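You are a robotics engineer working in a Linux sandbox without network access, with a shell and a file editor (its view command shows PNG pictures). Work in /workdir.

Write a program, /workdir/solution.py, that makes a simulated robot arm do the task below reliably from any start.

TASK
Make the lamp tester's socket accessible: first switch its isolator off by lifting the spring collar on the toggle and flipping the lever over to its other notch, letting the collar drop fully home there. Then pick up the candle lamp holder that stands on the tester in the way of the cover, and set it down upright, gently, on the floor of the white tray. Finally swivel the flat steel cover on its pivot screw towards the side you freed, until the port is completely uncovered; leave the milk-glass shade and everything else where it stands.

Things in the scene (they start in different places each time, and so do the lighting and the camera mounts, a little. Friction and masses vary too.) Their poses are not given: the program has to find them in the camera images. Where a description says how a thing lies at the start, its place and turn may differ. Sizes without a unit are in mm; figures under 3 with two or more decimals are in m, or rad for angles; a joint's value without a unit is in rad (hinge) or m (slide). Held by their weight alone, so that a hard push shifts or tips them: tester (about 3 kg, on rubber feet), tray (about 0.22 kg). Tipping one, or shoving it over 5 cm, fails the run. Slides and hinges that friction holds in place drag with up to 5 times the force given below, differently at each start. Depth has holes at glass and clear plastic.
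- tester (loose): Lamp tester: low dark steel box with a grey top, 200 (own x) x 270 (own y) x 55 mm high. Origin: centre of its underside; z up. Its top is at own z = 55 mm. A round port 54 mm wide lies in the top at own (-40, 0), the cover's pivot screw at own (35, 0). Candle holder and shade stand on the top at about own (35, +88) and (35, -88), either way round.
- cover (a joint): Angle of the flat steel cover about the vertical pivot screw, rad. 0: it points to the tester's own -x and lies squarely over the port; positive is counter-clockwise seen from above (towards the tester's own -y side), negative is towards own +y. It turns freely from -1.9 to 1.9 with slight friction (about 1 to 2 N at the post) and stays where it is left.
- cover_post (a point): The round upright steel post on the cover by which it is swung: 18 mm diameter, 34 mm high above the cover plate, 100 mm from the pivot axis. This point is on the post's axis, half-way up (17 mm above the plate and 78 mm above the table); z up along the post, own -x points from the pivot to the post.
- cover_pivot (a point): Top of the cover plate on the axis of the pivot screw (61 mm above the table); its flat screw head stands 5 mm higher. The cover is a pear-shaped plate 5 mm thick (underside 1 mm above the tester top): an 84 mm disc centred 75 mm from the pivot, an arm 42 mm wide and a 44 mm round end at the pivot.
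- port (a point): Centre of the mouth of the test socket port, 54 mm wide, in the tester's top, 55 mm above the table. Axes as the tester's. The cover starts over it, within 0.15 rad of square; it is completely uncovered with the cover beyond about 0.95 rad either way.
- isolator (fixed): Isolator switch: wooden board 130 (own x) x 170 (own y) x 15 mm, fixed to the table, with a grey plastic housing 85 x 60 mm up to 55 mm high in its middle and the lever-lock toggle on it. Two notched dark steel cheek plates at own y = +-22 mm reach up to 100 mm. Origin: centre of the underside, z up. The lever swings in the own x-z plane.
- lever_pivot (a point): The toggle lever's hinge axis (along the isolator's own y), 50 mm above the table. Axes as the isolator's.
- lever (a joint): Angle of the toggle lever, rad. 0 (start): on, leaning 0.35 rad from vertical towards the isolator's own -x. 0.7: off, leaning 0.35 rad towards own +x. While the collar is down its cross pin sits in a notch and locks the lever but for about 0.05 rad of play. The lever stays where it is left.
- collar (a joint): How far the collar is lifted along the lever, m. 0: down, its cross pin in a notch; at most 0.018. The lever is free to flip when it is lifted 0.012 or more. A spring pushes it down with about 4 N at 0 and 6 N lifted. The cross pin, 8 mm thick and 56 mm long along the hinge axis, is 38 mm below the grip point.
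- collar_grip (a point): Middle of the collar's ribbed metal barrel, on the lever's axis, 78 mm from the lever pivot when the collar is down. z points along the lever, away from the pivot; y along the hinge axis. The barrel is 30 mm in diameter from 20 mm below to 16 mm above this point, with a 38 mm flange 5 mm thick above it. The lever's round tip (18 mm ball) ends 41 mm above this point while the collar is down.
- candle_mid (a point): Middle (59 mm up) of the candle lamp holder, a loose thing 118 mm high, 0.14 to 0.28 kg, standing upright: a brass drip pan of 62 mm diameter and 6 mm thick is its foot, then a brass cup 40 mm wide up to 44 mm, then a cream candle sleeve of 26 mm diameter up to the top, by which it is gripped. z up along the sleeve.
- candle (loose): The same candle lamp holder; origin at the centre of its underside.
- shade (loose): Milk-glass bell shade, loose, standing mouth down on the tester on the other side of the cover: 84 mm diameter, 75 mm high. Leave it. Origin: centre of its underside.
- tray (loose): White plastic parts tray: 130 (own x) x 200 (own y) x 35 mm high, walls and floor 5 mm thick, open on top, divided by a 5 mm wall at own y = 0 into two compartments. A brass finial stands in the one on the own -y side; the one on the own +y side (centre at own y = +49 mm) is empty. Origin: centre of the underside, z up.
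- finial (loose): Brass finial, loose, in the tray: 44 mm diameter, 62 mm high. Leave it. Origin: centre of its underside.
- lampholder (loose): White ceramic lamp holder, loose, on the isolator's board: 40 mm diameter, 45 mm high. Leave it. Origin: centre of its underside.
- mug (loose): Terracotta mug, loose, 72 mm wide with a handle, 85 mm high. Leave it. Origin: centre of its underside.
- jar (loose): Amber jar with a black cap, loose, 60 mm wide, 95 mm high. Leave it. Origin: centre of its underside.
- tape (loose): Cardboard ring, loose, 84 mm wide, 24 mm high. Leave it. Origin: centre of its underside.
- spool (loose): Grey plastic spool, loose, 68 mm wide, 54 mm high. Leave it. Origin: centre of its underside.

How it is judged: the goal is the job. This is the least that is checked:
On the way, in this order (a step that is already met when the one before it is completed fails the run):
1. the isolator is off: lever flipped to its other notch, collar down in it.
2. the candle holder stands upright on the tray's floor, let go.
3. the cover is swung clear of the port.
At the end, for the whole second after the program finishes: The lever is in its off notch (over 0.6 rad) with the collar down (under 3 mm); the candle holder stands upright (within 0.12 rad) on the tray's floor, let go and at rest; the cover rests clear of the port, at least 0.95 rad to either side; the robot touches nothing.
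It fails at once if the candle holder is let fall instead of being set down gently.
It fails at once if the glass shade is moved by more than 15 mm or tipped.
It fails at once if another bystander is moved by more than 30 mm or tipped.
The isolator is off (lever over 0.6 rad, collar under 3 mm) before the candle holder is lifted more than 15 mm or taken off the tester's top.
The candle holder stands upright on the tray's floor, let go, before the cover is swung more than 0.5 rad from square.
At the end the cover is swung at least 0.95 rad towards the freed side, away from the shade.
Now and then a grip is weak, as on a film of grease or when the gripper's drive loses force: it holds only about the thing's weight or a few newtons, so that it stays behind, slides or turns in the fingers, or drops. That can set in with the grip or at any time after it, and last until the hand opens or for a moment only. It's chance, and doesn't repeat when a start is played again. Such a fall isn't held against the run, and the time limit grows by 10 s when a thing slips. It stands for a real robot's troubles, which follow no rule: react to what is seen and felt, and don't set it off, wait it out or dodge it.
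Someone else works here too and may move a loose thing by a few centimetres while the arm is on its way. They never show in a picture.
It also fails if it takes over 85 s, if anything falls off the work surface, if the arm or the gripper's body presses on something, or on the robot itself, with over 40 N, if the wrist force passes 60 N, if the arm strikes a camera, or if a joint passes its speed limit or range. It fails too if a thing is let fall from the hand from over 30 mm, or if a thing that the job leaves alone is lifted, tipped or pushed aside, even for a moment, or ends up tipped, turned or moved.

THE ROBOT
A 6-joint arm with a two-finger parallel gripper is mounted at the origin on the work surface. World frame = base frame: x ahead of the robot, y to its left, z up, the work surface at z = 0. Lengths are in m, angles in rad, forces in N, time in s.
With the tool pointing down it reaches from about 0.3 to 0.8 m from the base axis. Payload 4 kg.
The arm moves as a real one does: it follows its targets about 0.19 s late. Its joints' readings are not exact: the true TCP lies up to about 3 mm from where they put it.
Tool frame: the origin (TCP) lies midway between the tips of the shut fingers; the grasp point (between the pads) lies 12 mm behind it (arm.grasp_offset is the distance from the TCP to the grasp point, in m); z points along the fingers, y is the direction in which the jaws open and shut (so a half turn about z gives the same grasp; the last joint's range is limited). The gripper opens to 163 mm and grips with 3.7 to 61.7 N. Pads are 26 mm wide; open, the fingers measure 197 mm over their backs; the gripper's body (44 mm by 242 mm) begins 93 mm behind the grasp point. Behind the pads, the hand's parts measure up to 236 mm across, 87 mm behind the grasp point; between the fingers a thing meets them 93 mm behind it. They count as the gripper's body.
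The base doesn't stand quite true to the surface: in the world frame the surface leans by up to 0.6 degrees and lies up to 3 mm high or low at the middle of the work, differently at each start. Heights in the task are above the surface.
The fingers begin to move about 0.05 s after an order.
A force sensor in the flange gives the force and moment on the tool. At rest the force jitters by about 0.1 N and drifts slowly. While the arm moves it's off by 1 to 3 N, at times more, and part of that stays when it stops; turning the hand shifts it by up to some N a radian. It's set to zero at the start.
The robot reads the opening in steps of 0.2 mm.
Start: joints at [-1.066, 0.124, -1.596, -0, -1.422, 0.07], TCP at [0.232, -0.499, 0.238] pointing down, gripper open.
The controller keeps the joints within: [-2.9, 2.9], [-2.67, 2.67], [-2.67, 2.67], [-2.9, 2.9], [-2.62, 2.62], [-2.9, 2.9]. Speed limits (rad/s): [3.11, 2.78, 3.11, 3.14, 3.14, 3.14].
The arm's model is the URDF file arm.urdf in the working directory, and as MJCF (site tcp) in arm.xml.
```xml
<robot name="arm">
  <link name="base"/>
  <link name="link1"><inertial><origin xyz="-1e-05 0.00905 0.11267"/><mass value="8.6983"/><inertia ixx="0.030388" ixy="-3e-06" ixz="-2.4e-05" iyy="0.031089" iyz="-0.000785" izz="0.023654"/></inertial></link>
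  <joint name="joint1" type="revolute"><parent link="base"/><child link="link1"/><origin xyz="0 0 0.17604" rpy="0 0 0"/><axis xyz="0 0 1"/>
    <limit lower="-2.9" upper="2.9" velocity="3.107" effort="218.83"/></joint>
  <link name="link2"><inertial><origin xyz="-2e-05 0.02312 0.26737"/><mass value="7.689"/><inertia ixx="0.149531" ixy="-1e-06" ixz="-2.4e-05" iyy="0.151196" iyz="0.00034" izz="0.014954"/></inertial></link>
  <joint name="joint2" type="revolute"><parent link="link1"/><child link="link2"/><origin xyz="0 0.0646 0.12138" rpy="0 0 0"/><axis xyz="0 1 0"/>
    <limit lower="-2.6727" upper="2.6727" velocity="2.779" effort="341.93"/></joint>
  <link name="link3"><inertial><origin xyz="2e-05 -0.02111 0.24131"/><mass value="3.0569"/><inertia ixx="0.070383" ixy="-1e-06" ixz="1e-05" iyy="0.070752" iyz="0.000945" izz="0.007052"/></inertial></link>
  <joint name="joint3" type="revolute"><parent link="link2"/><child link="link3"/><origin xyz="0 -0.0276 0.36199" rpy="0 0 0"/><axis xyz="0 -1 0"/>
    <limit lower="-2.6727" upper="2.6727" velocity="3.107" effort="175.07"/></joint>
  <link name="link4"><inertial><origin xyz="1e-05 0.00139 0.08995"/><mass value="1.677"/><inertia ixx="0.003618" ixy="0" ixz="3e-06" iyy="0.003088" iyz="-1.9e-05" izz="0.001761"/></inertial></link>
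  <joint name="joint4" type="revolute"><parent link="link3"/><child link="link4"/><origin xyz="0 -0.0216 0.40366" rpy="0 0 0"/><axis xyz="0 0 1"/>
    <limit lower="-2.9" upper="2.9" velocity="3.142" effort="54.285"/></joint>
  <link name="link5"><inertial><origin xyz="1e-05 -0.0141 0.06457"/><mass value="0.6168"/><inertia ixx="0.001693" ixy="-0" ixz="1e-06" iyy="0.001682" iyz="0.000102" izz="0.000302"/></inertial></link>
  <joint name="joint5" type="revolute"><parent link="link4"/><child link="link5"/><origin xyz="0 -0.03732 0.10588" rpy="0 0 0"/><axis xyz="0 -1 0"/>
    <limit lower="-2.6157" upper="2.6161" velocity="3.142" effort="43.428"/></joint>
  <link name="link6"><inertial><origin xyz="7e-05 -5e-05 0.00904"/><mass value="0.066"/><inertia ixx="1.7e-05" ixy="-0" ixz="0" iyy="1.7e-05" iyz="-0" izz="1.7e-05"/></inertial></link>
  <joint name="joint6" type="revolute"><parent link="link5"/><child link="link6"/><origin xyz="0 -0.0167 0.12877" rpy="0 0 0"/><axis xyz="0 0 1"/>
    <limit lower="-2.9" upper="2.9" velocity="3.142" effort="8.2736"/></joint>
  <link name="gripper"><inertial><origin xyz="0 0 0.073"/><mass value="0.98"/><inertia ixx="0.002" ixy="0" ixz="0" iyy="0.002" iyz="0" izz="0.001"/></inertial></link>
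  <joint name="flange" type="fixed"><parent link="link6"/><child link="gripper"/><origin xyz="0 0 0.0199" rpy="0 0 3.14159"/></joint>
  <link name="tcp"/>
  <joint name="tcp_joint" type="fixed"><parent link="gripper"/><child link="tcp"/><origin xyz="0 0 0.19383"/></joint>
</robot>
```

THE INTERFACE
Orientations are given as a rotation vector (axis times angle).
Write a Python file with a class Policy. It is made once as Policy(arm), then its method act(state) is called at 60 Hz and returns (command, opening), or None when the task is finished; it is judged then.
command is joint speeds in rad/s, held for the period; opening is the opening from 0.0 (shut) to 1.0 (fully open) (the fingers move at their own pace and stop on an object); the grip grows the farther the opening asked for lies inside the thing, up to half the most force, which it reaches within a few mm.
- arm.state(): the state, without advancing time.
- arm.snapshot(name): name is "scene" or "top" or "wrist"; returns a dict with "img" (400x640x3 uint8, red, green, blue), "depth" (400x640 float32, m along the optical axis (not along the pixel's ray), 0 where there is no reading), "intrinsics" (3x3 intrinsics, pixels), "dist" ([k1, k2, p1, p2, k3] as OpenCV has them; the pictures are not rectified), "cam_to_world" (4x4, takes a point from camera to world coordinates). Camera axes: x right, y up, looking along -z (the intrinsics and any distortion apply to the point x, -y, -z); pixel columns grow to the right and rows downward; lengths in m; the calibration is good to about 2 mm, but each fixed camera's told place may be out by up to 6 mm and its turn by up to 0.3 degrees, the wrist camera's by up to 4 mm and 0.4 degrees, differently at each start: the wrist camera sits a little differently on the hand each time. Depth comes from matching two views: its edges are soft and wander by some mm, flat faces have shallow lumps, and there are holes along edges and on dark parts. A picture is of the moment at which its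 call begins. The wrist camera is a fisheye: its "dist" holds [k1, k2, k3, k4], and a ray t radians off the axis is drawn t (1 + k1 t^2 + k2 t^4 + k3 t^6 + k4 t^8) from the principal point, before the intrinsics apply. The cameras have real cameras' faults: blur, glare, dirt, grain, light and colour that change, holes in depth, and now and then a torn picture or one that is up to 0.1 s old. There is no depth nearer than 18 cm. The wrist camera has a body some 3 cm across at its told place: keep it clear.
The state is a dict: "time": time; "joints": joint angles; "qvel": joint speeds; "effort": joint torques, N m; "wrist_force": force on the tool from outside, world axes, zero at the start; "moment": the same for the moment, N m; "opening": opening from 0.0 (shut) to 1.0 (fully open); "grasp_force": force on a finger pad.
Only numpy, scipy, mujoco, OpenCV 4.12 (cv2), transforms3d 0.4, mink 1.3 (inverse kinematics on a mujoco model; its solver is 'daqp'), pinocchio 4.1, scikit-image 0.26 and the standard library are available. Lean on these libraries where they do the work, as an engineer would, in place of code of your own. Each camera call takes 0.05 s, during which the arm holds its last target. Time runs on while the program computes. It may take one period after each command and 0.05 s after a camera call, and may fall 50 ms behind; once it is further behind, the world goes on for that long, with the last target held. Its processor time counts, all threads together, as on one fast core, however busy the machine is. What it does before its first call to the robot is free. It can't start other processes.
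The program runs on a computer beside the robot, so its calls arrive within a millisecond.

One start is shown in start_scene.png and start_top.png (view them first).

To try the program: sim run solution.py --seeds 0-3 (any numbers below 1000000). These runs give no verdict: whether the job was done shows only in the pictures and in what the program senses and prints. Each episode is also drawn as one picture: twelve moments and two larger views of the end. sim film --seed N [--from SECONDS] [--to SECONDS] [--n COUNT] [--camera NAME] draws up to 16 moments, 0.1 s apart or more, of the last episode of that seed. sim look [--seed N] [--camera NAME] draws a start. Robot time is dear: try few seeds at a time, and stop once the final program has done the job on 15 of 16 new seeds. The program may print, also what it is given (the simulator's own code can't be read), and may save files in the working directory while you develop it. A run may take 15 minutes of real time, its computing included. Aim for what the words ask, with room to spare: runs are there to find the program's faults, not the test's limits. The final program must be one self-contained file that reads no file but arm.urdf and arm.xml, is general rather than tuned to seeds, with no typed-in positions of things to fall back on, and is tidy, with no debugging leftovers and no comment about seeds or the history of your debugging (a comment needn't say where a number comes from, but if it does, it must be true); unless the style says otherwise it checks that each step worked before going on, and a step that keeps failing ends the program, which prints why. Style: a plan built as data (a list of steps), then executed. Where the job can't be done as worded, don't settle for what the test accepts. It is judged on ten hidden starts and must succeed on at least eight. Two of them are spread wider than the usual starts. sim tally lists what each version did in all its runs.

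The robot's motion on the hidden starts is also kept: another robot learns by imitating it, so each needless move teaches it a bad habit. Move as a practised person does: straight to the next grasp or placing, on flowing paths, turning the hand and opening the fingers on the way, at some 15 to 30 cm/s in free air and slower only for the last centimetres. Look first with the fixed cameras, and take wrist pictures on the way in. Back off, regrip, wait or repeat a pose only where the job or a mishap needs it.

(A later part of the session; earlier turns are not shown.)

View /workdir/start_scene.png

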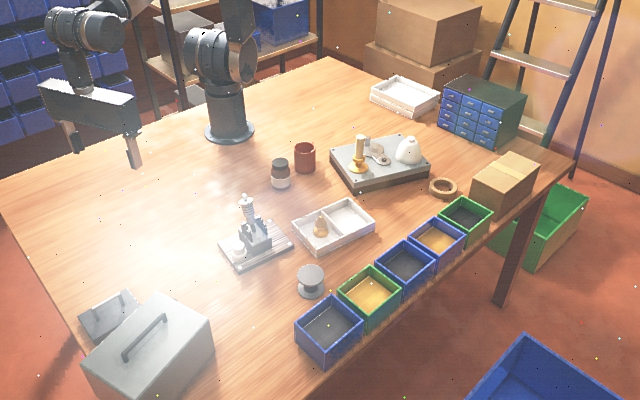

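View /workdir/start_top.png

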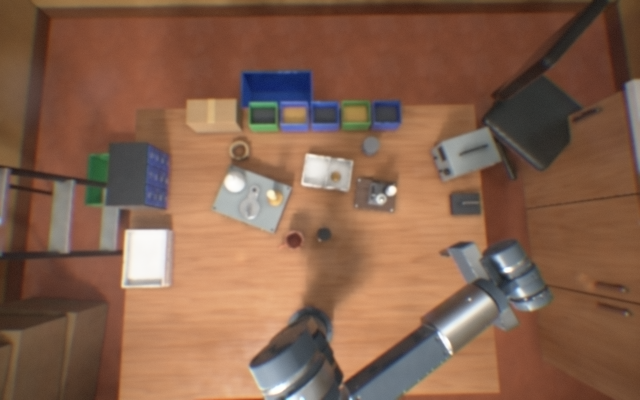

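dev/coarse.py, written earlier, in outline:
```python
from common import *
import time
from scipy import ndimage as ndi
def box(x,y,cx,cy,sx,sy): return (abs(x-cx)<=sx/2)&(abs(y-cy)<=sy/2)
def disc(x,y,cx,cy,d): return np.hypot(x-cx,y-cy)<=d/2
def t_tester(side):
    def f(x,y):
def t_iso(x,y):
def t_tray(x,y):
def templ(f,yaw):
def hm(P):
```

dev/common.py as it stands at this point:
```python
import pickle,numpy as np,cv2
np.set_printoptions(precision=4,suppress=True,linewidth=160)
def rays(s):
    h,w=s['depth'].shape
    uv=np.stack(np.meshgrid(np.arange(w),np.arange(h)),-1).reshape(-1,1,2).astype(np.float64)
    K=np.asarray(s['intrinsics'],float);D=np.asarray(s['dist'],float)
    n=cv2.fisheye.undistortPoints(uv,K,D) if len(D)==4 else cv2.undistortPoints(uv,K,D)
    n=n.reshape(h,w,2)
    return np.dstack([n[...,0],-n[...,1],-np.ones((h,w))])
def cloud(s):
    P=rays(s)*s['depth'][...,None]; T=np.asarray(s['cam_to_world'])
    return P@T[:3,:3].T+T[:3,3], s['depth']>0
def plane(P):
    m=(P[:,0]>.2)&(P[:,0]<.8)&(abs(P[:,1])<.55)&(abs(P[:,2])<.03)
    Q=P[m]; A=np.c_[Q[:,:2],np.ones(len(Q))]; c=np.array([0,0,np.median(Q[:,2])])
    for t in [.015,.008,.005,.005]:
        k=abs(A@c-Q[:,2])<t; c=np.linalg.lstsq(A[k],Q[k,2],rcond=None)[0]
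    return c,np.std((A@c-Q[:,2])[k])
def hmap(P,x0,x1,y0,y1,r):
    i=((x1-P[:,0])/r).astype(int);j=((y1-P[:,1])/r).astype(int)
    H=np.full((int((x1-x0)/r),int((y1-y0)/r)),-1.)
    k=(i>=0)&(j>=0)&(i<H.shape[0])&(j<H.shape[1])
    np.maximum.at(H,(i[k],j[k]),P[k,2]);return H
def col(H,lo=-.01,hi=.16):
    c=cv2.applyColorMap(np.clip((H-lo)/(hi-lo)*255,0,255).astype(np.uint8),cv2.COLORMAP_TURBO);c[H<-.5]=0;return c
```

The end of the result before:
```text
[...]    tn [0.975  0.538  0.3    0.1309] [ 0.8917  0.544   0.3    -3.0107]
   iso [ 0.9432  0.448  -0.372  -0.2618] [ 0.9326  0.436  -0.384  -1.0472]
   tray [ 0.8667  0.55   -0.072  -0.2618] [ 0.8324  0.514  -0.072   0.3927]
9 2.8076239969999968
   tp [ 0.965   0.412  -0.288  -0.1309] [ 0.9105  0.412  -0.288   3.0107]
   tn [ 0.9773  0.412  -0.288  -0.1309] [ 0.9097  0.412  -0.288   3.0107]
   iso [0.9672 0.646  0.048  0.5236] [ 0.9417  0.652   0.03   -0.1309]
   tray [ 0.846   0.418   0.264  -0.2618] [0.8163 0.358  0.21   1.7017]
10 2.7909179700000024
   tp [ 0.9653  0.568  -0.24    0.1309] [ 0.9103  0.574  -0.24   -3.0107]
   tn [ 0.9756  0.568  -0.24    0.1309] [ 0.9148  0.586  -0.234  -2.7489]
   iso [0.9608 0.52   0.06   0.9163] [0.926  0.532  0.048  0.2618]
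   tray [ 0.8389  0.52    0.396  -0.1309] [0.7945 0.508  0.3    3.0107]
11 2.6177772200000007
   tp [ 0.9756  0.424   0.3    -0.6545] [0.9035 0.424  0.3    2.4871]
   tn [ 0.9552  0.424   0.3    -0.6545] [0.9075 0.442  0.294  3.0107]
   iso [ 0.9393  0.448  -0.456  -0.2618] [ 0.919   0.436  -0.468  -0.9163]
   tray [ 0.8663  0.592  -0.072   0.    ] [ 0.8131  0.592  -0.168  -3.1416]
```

```bash
cd /workdir; cat > dev/explore.py <<'E'
import sys; sys.path.insert(0,'dev')
from coarse import *
import mujoco, time
from scipy.spatial.transform import Rotation as Rot, Slerp
M=mujoco.MjModel.from_xml_path('arm.xml');Dd=mujoco.MjData(M)
def fk(q):
    Dd.qpos[:]=q;mujoco.mj_kinematics(M,Dd);return Dd.site_xpos[0].copy(),Dd.site_xmat[0].reshape(3,3).copy()
def ik(q,p,R):
    q=q.copy();J=np.zeros((6,6))
    for _ in range(4):
        a,b=fk(q);mujoco.mj_comPos(M,Dd);mujoco.mj_jacSite(M,Dd,J[:3],J[3:],0)
        e=np.r_[p-a,Rot.from_matrix(R@b.T).as_rotvec()];q+=J.T@np.linalg.solve(J@J.T+1e-4*np.eye(6),e)
    return q
class Policy:
    def __init__(s,arm): s.arm=arm;s.g=s.run();s.log=[];s.snaps=[];s.op=1.
    def act(s,st):
        s.st=st
        try:
            v=next(s.g);s.log.append((st,s.q.copy(),s.op));return v,s.op
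        except StopIteration:
            fn='data/e_%d.pkl'%time.time_ns();pickle.dump((s.log,s.snaps,s.o),open(fn,'wb'));print(fn)
    def snap(s,tag,n='wrist'):
        st=s.arm.state();s.snaps.append((tag,st,s.arm.snapshot(n)))
    def go(s,p,R,T,op=None,tag=None):
        p0,R0=fk(s.q);sl=Slerp([0,1],Rot.from_matrix([R0,R]));n=int(T*60)
        if op is not None:s.op=op
        for i in range(1,n+1):
            u=i/n;u=u*u*(3-2*u);q=ik(s.q,p0+(p-p0)*u,sl(u).as_matrix());v=(q-s.q)*60;s.q=q;yield v
            if tag and i%20==10:s.snap(tag+'_mv')
        if tag:
            for i in range(25):yield np.zeros(6)
            s.snap(tag)
    def run(s):
        s.q=np.array(s.st['joints'])
        o=s.o=detect([s.arm.snapshot('top'),s.arm.snapshot('scene')])
        p,R=fk(s.q);T=s.arm.snapshot('wrist')['cam_to_world'];print(R,R.T@T[:3,:3],R.T@(T[:3,3]-p))
        sx=np.sign((R.T@(T[:3,3]-p))[0])
        def ori(y,t=0): return Rot.from_euler('ZY',[y,t]).as_matrix()@np.diag([sx,-sx,-1.])
        def at(b,l): return np.r_[b[1:3],0]+Rot.from_euler('z',b[3]).apply(l)
        b=o['iso'][0];ax=np.array([-np.sin(.35),0,np.cos(.35)])
        yield from s.go(at(b,[0,0,.05]+ax*.22),ori(b[3],-.35),2.5,.4,'iso1')
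        yield from s.go(at(b,[0,0,.05]+ax*.14),ori(b[3],-.35),.8,.4,'iso2')
        yield from s.go(at(b,[0,0,.05]+ax*.22),ori(b[3],-.35),.6,.4)
        side=1 if o['tp'][0][0]>o['tn'][0][0] else -1;b=o['tp'][0]
        yield from s.go(at(b,[.035,.088*side,.27]),ori(b[3]),2.5,.4,'can1')
        yield from s.go(at(b,[.035,.088*side,.2]),ori(b[3]),.7,.4,'can2')
        yield from s.go(at(b,[-.065,0,.2]),ori(b[3]),.8,.35,'post1')
        yield from s.go(at(b,[-.065,0,.13]),ori(b[3]),.7,.35,'post2')
        yield from s.go(at(b,[-.065,0,.24]),ori(b[3]),.7,.16)
        b=o['tray'][0]
        yield from s.go(at(b,[0,.049,.22]),ori(b[3]),2.5,.16,'tray1')
        yield from s.go(at(b,[0,.049,.12]),ori(b[3]),.8,0,'tray2')
E
cat > dev/run.sh <<'E'
#!/bin/bash
# usage: run.sh program seeds prefix
sim run $1 --seeds $2 | python -c "
import sys,re,os
for l in sys.stdin:
    m=re.match(r'seed (\d+)',l)
    if m: s=m.group(1)
    if l.strip().startswith('data/e_'): os.rename(l.strip(),'data/$3%s.pkl'%s)
    else: print(l,end='')
"
E
chmod +x dev/run.sh; time dev/run.sh dev/explore.py 0-1 e
```

```text
seed 0: stopped at 19.90 s: the program stopped with an error, or used up its computing time (19.9 s, 1.72 s of it while the program computed)
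  peaks (forces smoothed over 0.04 s; joint_speed as a share of its limit): {'wrist_N': 1.37, 'joint_speed': 0.33}
  printed:
    Traceback (most recent call last):
      File "/workdir/dev/explore.py", line 19, in act
        v=next(s.g);s.log.append((st,s.q.copy(),s.op));return v,s.op
    StopIteration
    
    During handling of the above exception, another exception occurred:
    
    Traceback (most recent call last):
      File "/workdir/dev/explore.py", line 21, in act
        fn='data/e_%d.pkl'%time.time_ns();pickle.dump((s.log,s.snaps,s.o),open(fn,'wb'));print(fn)
                                          ~~~~~~~~~~~^^^^^^^^^^^^^^^^^^^^^^^^^^^^^^^^^^^
    OSError: [Errno 27] File too large
    [[ 0.4212 -0.9069 -0.0007]
     [-0.9069 -0.4212  0.0014]
     [-0.0016  0.0001 -1.    ]] [[ 0.0003  0.9649  0.2626]
     [ 1.     -0.0006  0.0012]
     [ 0.0013  0.2626 -0.9649]] [ 0.0781  0.0053 -0.1742]
seed 1: stopped at 19.70 s: the program stopped with an error, or used up its computing time (19.7 s, 1.52 s of it while the program computed)
  peaks (forces smoothed over 0.04 s; joint_speed as a share of its limit): {'wrist_N': 1.4, 'joint_speed': 0.21}
  printed:
    Traceback (most recent call last):
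      File "/workdir/dev/explore.py", line 19, in act
        v=next(s.g);s.log.append((st,s.q.copy(),s.op));return v,s.op
    StopIteration
    
    During handling of the above exception, another exception occurred:
    
    Traceback (most recent call last):
      File "/workdir/dev/explore.py", line 21, in act
        fn='data/e_%d.pkl'%time.time_ns();pickle.dump((s.log,s.snaps,s.o),open(fn,'wb'));print(fn)
                                          ~~~~~~~~~~~^^^^^^^^^^^^^^^^^^^^^^^^^^^^^^^^^^^
    OSError: [Errno 27] File too large
    [[ 0.4212 -0.907  -0.0007]
     [-0.907  -0.4212  0.0014]
     [-0.0016  0.0001 -1.    ]] [[ 0.0003  0.9648  0.2631]
     [ 1.     -0.0007  0.0011]
     [ 0.0013  0.2631 -0.9648]] [ 0.0781  0.0053 -0.1739]
seed 0 drawn, picture: /workdir/pics/film_14_0.png
seed 1 drawn, picture: /workdir/pics/film_14_1.png
2 run

real	1m21.212s
user	0m0.076s
sys	0m0.047s
```

```bash
cd /workdir; ls -la data | head -5; rm data/e0.pkl data/e1.pkl data/e_* 2>/dev/null; python - <<'E'
s=open('dev/explore.py').read()
s=s.replace("""fn='data/e_%d.pkl'%time.time_ns();pickle.dump((s.log,s.snaps,s.o),open(fn,'wb'));print(fn)""","""fn='data/e_%d'%time.time_ns();import os;os.mkdir(fn);pickle.dump((s.log,s.o),open(fn+'/log.pkl','wb'));print(fn)
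            for i,x in enumerate(s.snaps):pickle.dump(x,open(fn+'/%03d.pkl'%i,'wb'))""")
open('dev/explore.py','w').write(s)
E
sed -i 's/%s.pkl/%s/; s/os.rename(l.strip(),/os.system("rm -rf data\/$3"+s); os.rename(l.strip(),/' dev/run.sh; sed -i "s/\"rm -rf data\/\$3\"/'rm -rf data\/\$3'/" dev/run.sh; cat dev/run.sh; time dev/run.sh dev/explore.py 0-1 e; ls data/e0
```

View /workdir/pics/film_14_0.png

```text
total 236152
drwxr-xr-x 2 agent agent     4096 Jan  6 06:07 .
drwxr-xr-x 5 agent agent     4096 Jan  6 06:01 ..
-rw-r--r-- 1 agent agent 67108864 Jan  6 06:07 e_1799215638818636668.pkl
-rw-r--r-- 1 agent agent 67108864 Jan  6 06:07 e_1799215639955502352.pkl
#!/bin/bash
# usage: run.sh program seeds prefix
sim run $1 --seeds $2 | python -c "
import sys,re,os
for l in sys.stdin:
    m=re.match(r'seed (\d+)',l)
    if m: s=m.group(1)
    if l.strip().startswith('data/e_'): os.system('rm -rf data/$3'+s); os.rename(l.strip(),'data/$3%s'%s)
    else: print(l,end='')
"
seed 0: ran (23.01 s, 3.52 s of it while the program computed)
  peaks (forces smoothed over 0.04 s; joint_speed as a share of its limit): {'wrist_N': 1.37, 'joint_speed': 0.33}
  printed:
    [[ 0.4212 -0.9069 -0.0007]
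     [-0.9069 -0.4212  0.0014]
     [-0.0016  0.0001 -1.    ]] [[ 0.0003  0.9649  0.2626]
     [ 1.     -0.0006  0.0012]
     [ 0.0013  0.2626 -0.9649]] [ 0.0781  0.0053 -0.1742]
seed 1: ran (22.7 s, 3.22 s of it while the program computed)
  peaks (forces smoothed over 0.04 s; joint_speed as a share of its limit): {'wrist_N': 1.4, 'joint_speed': 0.21}
  printed:
    [[ 0.4212 -0.907  -0.0007]
     [-0.907  -0.4212  0.0014]
     [-0.0016  0.0001 -1.    ]] [[ 0.0003  0.9648  0.2631]
     [ 1.     -0.0007  0.0011]
     [ 0.0013  0.2631 -0.9648]] [ 0.0781  0.0053 -0.1739]
seed 0 drawn, picture: /workdir/pics/film_16_0.png
seed 1 drawn, picture: /workdir/pics/film_16_1.png
2 run
000.pkl
001.pkl
002.pkl
003.pkl
004.pkl
005.pkl
006.pkl
007.pkl
008.pkl
009.pkl
010.pkl
011.pkl
012.pkl
013.pkl
014.pkl
015.pkl
016.pkl
017.pkl
018.pkl
019.pkl
020.pkl
021.pkl
022.pkl
023.pkl
024.pkl
025.pkl
026.pkl
027.pkl
028.pkl
029.pkl
030.pkl
031.pkl
032.pkl
033.pkl
034.pkl
035.pkl
036.pkl
037.pkl
038.pkl
039.pkl
040.pkl
041.pkl
log.pkl

real	2m10.988s
user	0m0.161s
sys	0m0.151s
```

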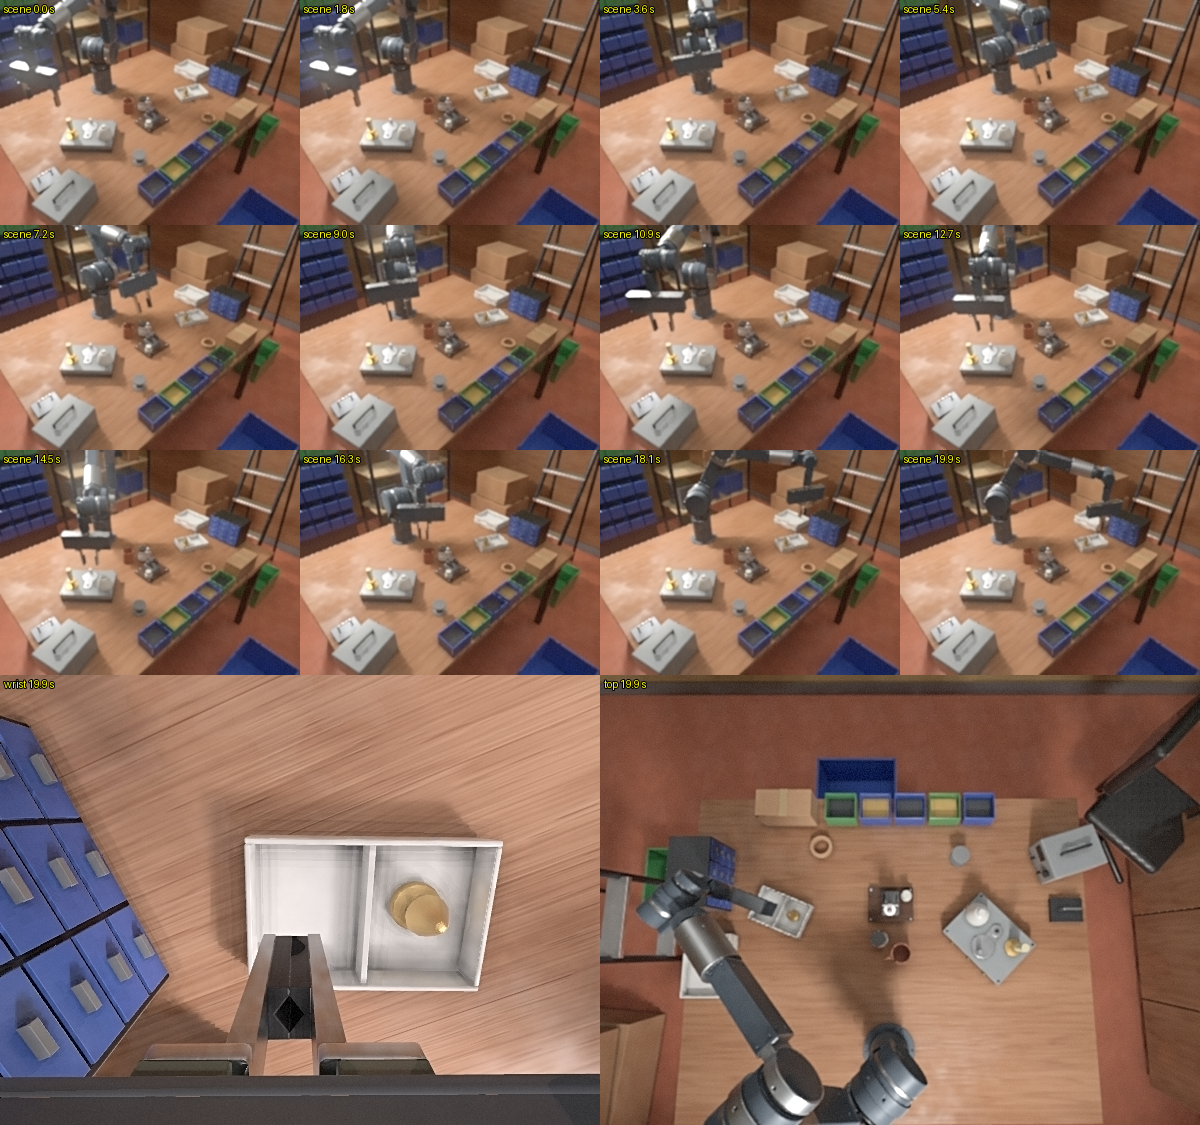

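```bash
cd /workdir; cat > dev/v3.py <<'E'
from common import *
import glob,sys
rows=[]
for f in sorted(glob.glob(f'data/{sys.argv[1]}/0*.pkl')):
  tag,st,s=pickle.load(open(f,'rb'))
  if tag in sys.argv[2:]:
    P,m=cloud(s);H=np.where(m,P[...,2],-1)
    rows.append(np.hstack([s['img'][...,::-1],col(H,-.01,.18)]))
cv2.imwrite('pics/d.png',np.vstack(rows))
E
python dev/v3.py e0 iso1 iso2 can1 post1 tray1
cat > dev/v4.py <<'E'
from common import *
log,o=pickle.load(open('data/e0/log.pkl','rb'))
for st,q,op in log[:200:3]: print(round(st['time'],3),q[0].round(4),st['joints'][0].round(4),st['qvel'][0].round(3),q-st['joints'],st['wrist_force'].round(2),round(st['opening'],3))
E
python dev/v4.py
```

View /workdir/pics/d.png

```text
0.0 -1.0656 -1.0657 0.002 [ 0.0001 -0.0002 -0.0002  0.      0.0001 -0.0001] [0. 0. 0.] 1.0
3.725 -1.0643 -1.0657 0.001 [ 0.0014 -0.0022 -0.0027  0.0004  0.0008 -0.001 ] [-0.23 -0.12 -0.3 ] 1.0
3.775 -1.0614 -1.0657 0.001 [ 0.0043 -0.0075 -0.0083  0.0012  0.0024 -0.003 ] [ 0.02 -0.08 -0.4 ] 0.974
3.825 -1.0569 -1.0657 -0.0 [ 0.0088 -0.015  -0.0166  0.0023  0.0048 -0.0059] [ 0.05 -0.26 -0.49] 0.926
3.925 -1.051 -1.0642 0.037 [ 0.0132 -0.0206 -0.0241  0.0038  0.0075 -0.0076] [-0.77  0.1  -0.51] 0.811
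3.975 -1.0436 -1.062 0.052 [ 0.0184 -0.0292 -0.0329  0.0056  0.0097 -0.0107] [-0.59 -0.49 -0.34] 0.751
4.025 -1.0347 -1.0588 0.077 [ 0.0241 -0.039  -0.0424  0.0076  0.0119 -0.0139] [-0.99  0.23 -0.07] 0.69
4.075 -1.0244 -1.0542 0.104 [ 0.0299 -0.0488 -0.0515  0.0085  0.014  -0.0169] [-0.4  -1.02  0.31] 0.631
4.125 -1.0125 -1.048 0.137 [ 0.0354 -0.0579 -0.0596  0.0093  0.0158 -0.0195] [-0.54 -2.07 -0.52] 0.57
4.175 -0.9992 -1.0401 0.175 [ 0.0409 -0.066  -0.0665  0.0101  0.0174 -0.0218] [-0.89 -1.51 -0.23] 0.509
4.225 -0.9844 -1.0307 0.203 [ 0.0462 -0.073  -0.0723  0.011   0.0186 -0.0236] [-0.3  -1.78  0.16] 0.45
4.325 -0.9681 -1.0091 0.202 [ 0.041  -0.0609 -0.0602  0.0094  0.0157 -0.02  ] [-1.99  0.31 -0.53] 0.406
4.375 -0.9503 -0.9992 0.198 [ 0.049  -0.0695 -0.0683  0.0108  0.0176 -0.0223] [-2.09  0.77 -0.1 ] 0.402
4.425 -0.9308 -0.9886 0.233 [ 0.0577 -0.0794 -0.0771  0.0121  0.0188 -0.0239] [-2.11 -0.53 -0.34] 0.401
4.475 -0.9098 -0.9759 0.276 [ 0.066  -0.0884 -0.0841  0.013   0.0195 -0.0246] [-1.13  0.3  -1.17] 0.4
4.525 -0.8872 -0.9609 0.322 [ 0.0737 -0.0954 -0.0885  0.0135  0.0199 -0.0245] [-1.12  0.29 -0.73] 0.4
4.575 -0.8629 -0.9436 0.365 [ 0.0807 -0.1002 -0.0906  0.0136  0.02   -0.0237] [-1.82 -0.21 -1.37] 0.4
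4.675 -0.8369 -0.9037 0.407 [ 0.0668 -0.0765 -0.0678  0.0102  0.0149 -0.0164] [-1.76 -0.85 -0.67] 0.4
4.725 -0.8093 -0.8847 0.356 [ 0.0754 -0.0802 -0.0703  0.0103  0.0158 -0.0156] [-2.11  0.43 -0.79] 0.4
4.775 -0.78 -0.8671 0.365 [ 0.087  -0.0867 -0.0753  0.0107  0.0168 -0.0143] [-3.5  -1.53 -0.1 ] 0.4
4.825 -0.7491 -0.8477 0.414 [ 0.0985 -0.0934 -0.0798  0.0107  0.0172 -0.0122] [-2.55 -0.79 -1.49] 0.4
4.875 -0.7167 -0.8252 0.479 [ 0.1085 -0.0981 -0.0819  0.01    0.0175 -0.0094] [-2.89 -1.62 -0.84] 0.4
4.925 -0.6826 -0.7997 0.534 [ 0.117  -0.0999 -0.0813  0.0088  0.0179 -0.006 ] [-2.71 -0.27 -0.12] 0.4
4.975 -0.6472 -0.7714 0.586 [ 0.1243 -0.099  -0.0788  0.0073  0.0184 -0.0021] [-3.08 -1.53 -1.13] 0.4
5.075 -0.6104 -0.7104 0.577 [ 0.1    -0.0699 -0.0552  0.0036  0.0146  0.0026] [-3.27 -0.64 -2.38] 0.4
5.125 -0.5725 -0.6837 0.512 [ 0.1112 -0.0698 -0.0551  0.002   0.0165  0.0066] [-5.81 -0.37 -1.97] 0.4
5.175 -0.5336 -0.6578 0.537 [ 0.1243 -0.0713 -0.0562  0.0005  0.0184  0.0118] [-5.   -3.   -1.73] 0.4
5.225 -0.4939 -0.6293 0.605 [ 0.1354 -0.072  -0.0562 -0.0014  0.0201  0.0163] [-2.92 -2.47 -0.92] 0.4
5.275 -0.4537 -0.5973 0.673 [ 0.1436 -0.0703 -0.0542 -0.0039  0.0219  0.0202] [-4.64 -2.37 -1.59] 0.4
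5.325 -0.4132 -0.5622 0.725 [ 0.149  -0.0659 -0.0504 -0.0069  0.0237  0.0236] [-5.27 -1.   -2.72] 0.4
5.375 -0.3728 -0.525 0.759 [ 0.1522 -0.0596 -0.0456 -0.0106  0.0255  0.0267] [-5.04 -0.53 -1.2 ] 0.4
5.475 -0.3327 -0.4508 0.65 [ 0.1182 -0.0359 -0.0291 -0.0147  0.0217  0.0239] [-5.01 -0.17 -1.2 ] 0.4
5.525 -0.2932 -0.4202 0.595 [ 0.127  -0.032  -0.027  -0.0173  0.025   0.0271] [-5.75 -1.62 -0.04] 0.4
5.575 -0.2545 -0.3899 0.628 [ 0.1354 -0.0284 -0.0252 -0.0193  0.0279  0.0296] [-6.25 -1.56 -0.62] 0.4
5.625 -0.2171 -0.3573 0.679 [ 0.1403 -0.0242 -0.0227 -0.0213  0.0302  0.0311] [-6.32 -1.35 -1.61] 0.4
5.675 -0.181 -0.3224 0.717 [ 0.1413 -0.019  -0.0192 -0.023   0.0319  0.0317] [-5.22 -1.8  -0.67] 0.4
5.725 -0.1466 -0.286 0.732 [ 0.1394 -0.0131 -0.0153 -0.0243  0.0332  0.0315] [-4.84 -2.97 -0.16] 0.4
5.825 -0.114 -0.2138 0.675 [ 0.0998 -0.0021 -0.0071 -0.0203  0.0257  0.0232] [-5.43 -2.38 -1.31] 0.4
5.875 -0.0834 -0.1834 0.548 [ 0.1     0.0022 -0.0046 -0.0219  0.0277  0.0234] [-5.79 -2.42 -1.2 ] 0.4
5.925 -0.055 -0.1573 0.504 [ 0.1023  0.0062 -0.0024 -0.0231  0.0299  0.0234] [-5.75 -2.07 -0.47] 0.4
5.975 -0.0288 -0.1317 0.52 [ 0.1029  0.0098 -0.0003 -0.0236  0.0311  0.0226] [-6.3  -2.96 -0.87] 0.4
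6.025 -0.0049 -0.1053 0.534 [ 0.1004  0.0133  0.0017 -0.0237  0.0313  0.0213] [-6.9  -1.88 -0.95] 0.4
6.075 0.0165 -0.0787 0.527 [ 0.0952  0.0171  0.0036 -0.0233  0.0307  0.0196] [-7.03 -1.43 -1.7 ] 0.4
6.125 0.0356 -0.0526 0.51 [ 0.0882  0.0202  0.0052 -0.0225  0.0295  0.0176] [-7.1  -2.26 -1.78] 0.4
6.225 0.0521 -0.0057 0.399 [ 0.0577  0.0191  0.007  -0.0172  0.0206  0.0118] [-7.93 -3.57 -1.95] 0.4
6.275 0.0661 0.012 0.318 [ 0.054   0.0197  0.0086 -0.0169  0.0203  0.0108] [-7.94 -2.43 -1.98] 0.4
6.325 0.0775 0.027 0.288 [ 0.0505  0.0199  0.0102 -0.0162  0.0195  0.0097] [-8.06 -3.46 -1.06] 0.4
6.375 0.0863 0.041 0.272 [ 0.0453  0.0193  0.0112 -0.0147  0.0178  0.0082] [-6.76 -3.04 -2.75] 0.4
6.425 0.0923 0.054 0.248 [ 0.0384  0.0175  0.0106 -0.0122  0.0152  0.0066] [-8.56 -3.06 -3.02] 0.4
6.475 0.0957 0.0657 0.216 [ 0.03    0.0144  0.0085 -0.0096  0.012   0.0051] [-8.   -2.61 -1.9 ] 0.4
6.525 0.0963 0.0755 0.174 [ 0.0208  0.0104  0.0057 -0.0071  0.0084  0.0037] [-7.89 -3.91 -2.73] 0.4
6.625 0.0963 0.0885 0.082 [ 0.0078  0.0042  0.0015 -0.0034  0.0034  0.0017] [-7.94 -2.93 -2.07] 0.4
6.675 0.0963 0.0917 0.047 [ 0.0046  0.0025  0.0006 -0.0023  0.0022  0.0011] [-7.54 -2.78 -2.06] 0.4
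6.725 0.0963 0.0934 0.026 [ 0.0029  0.0017  0.0002 -0.0016  0.0014  0.0007] [-7.05 -2.96 -2.36] 0.4
6.775 0.0963 0.0943 0.01 [ 0.002   0.0014  0.     -0.0011  0.0009  0.0005] [-7.78 -3.21 -2.58] 0.4
6.825 0.0963 0.0947 0.005 [ 0.0016  0.0013 -0.0001 -0.0008  0.0006  0.0003] [-7.59 -3.   -2.52] 0.4
6.875 0.0963 0.095 0.004 [ 0.0013  0.0013 -0.0003 -0.0006  0.0004  0.0002] [-7.92 -3.08 -2.6 ] 0.4
6.925 0.0963 0.0952 0.002 [ 0.0011  0.0013 -0.0005 -0.0004  0.0003  0.0002] [-8.02 -2.61 -2.55] 0.4
6.975 0.0963 0.0953 0.004 [ 0.001   0.0013 -0.0007 -0.0003  0.0001  0.0001] [-7.91 -2.87 -2.44] 0.4
7.075 0.0962 0.0956 0.004 [ 0.0006  0.0021 -0.0017 -0.0001  0.0021  0.    ] [-7.91 -3.   -2.56] 0.4
7.125 0.096 0.0958 0.004 [ 0.0002  0.0054 -0.0042 -0.0001  0.0079 -0.    ] [-8.17 -3.16 -2.4 ] 0.4
7.175 0.0956 0.0959 -0.001 [-0.0003  0.0105 -0.0078 -0.0001  0.0162 -0.0001] [-8.29 -2.63 -2.42] 0.4
7.275 0.0951 0.0959 -0.001 [-0.0008  0.0146 -0.0124 -0.      0.021  -0.0001] [-7.46 -3.15 -2.71] 0.4
7.325 0.0945 0.0959 -0.0 [-0.0014  0.0204 -0.0173 -0.      0.0303 -0.0002] [-7.19 -3.22 -1.92] 0.4
7.375 0.0939 0.0959 0.002 [-0.002   0.0268 -0.021  -0.      0.0403 -0.0003] [-7.11 -3.   -1.5 ] 0.4
7.425 0.0932 0.0959 0.001 [-0.0027  0.0332 -0.0231 -0.0001  0.0487 -0.0003] [-8.21 -2.66 -1.65] 0.4
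7.475 0.0926 0.0959 0.0 [-0.0034  0.0387 -0.0235 -0.0002  0.0553 -0.0003] [-7.5  -2.54 -1.49] 0.4
```

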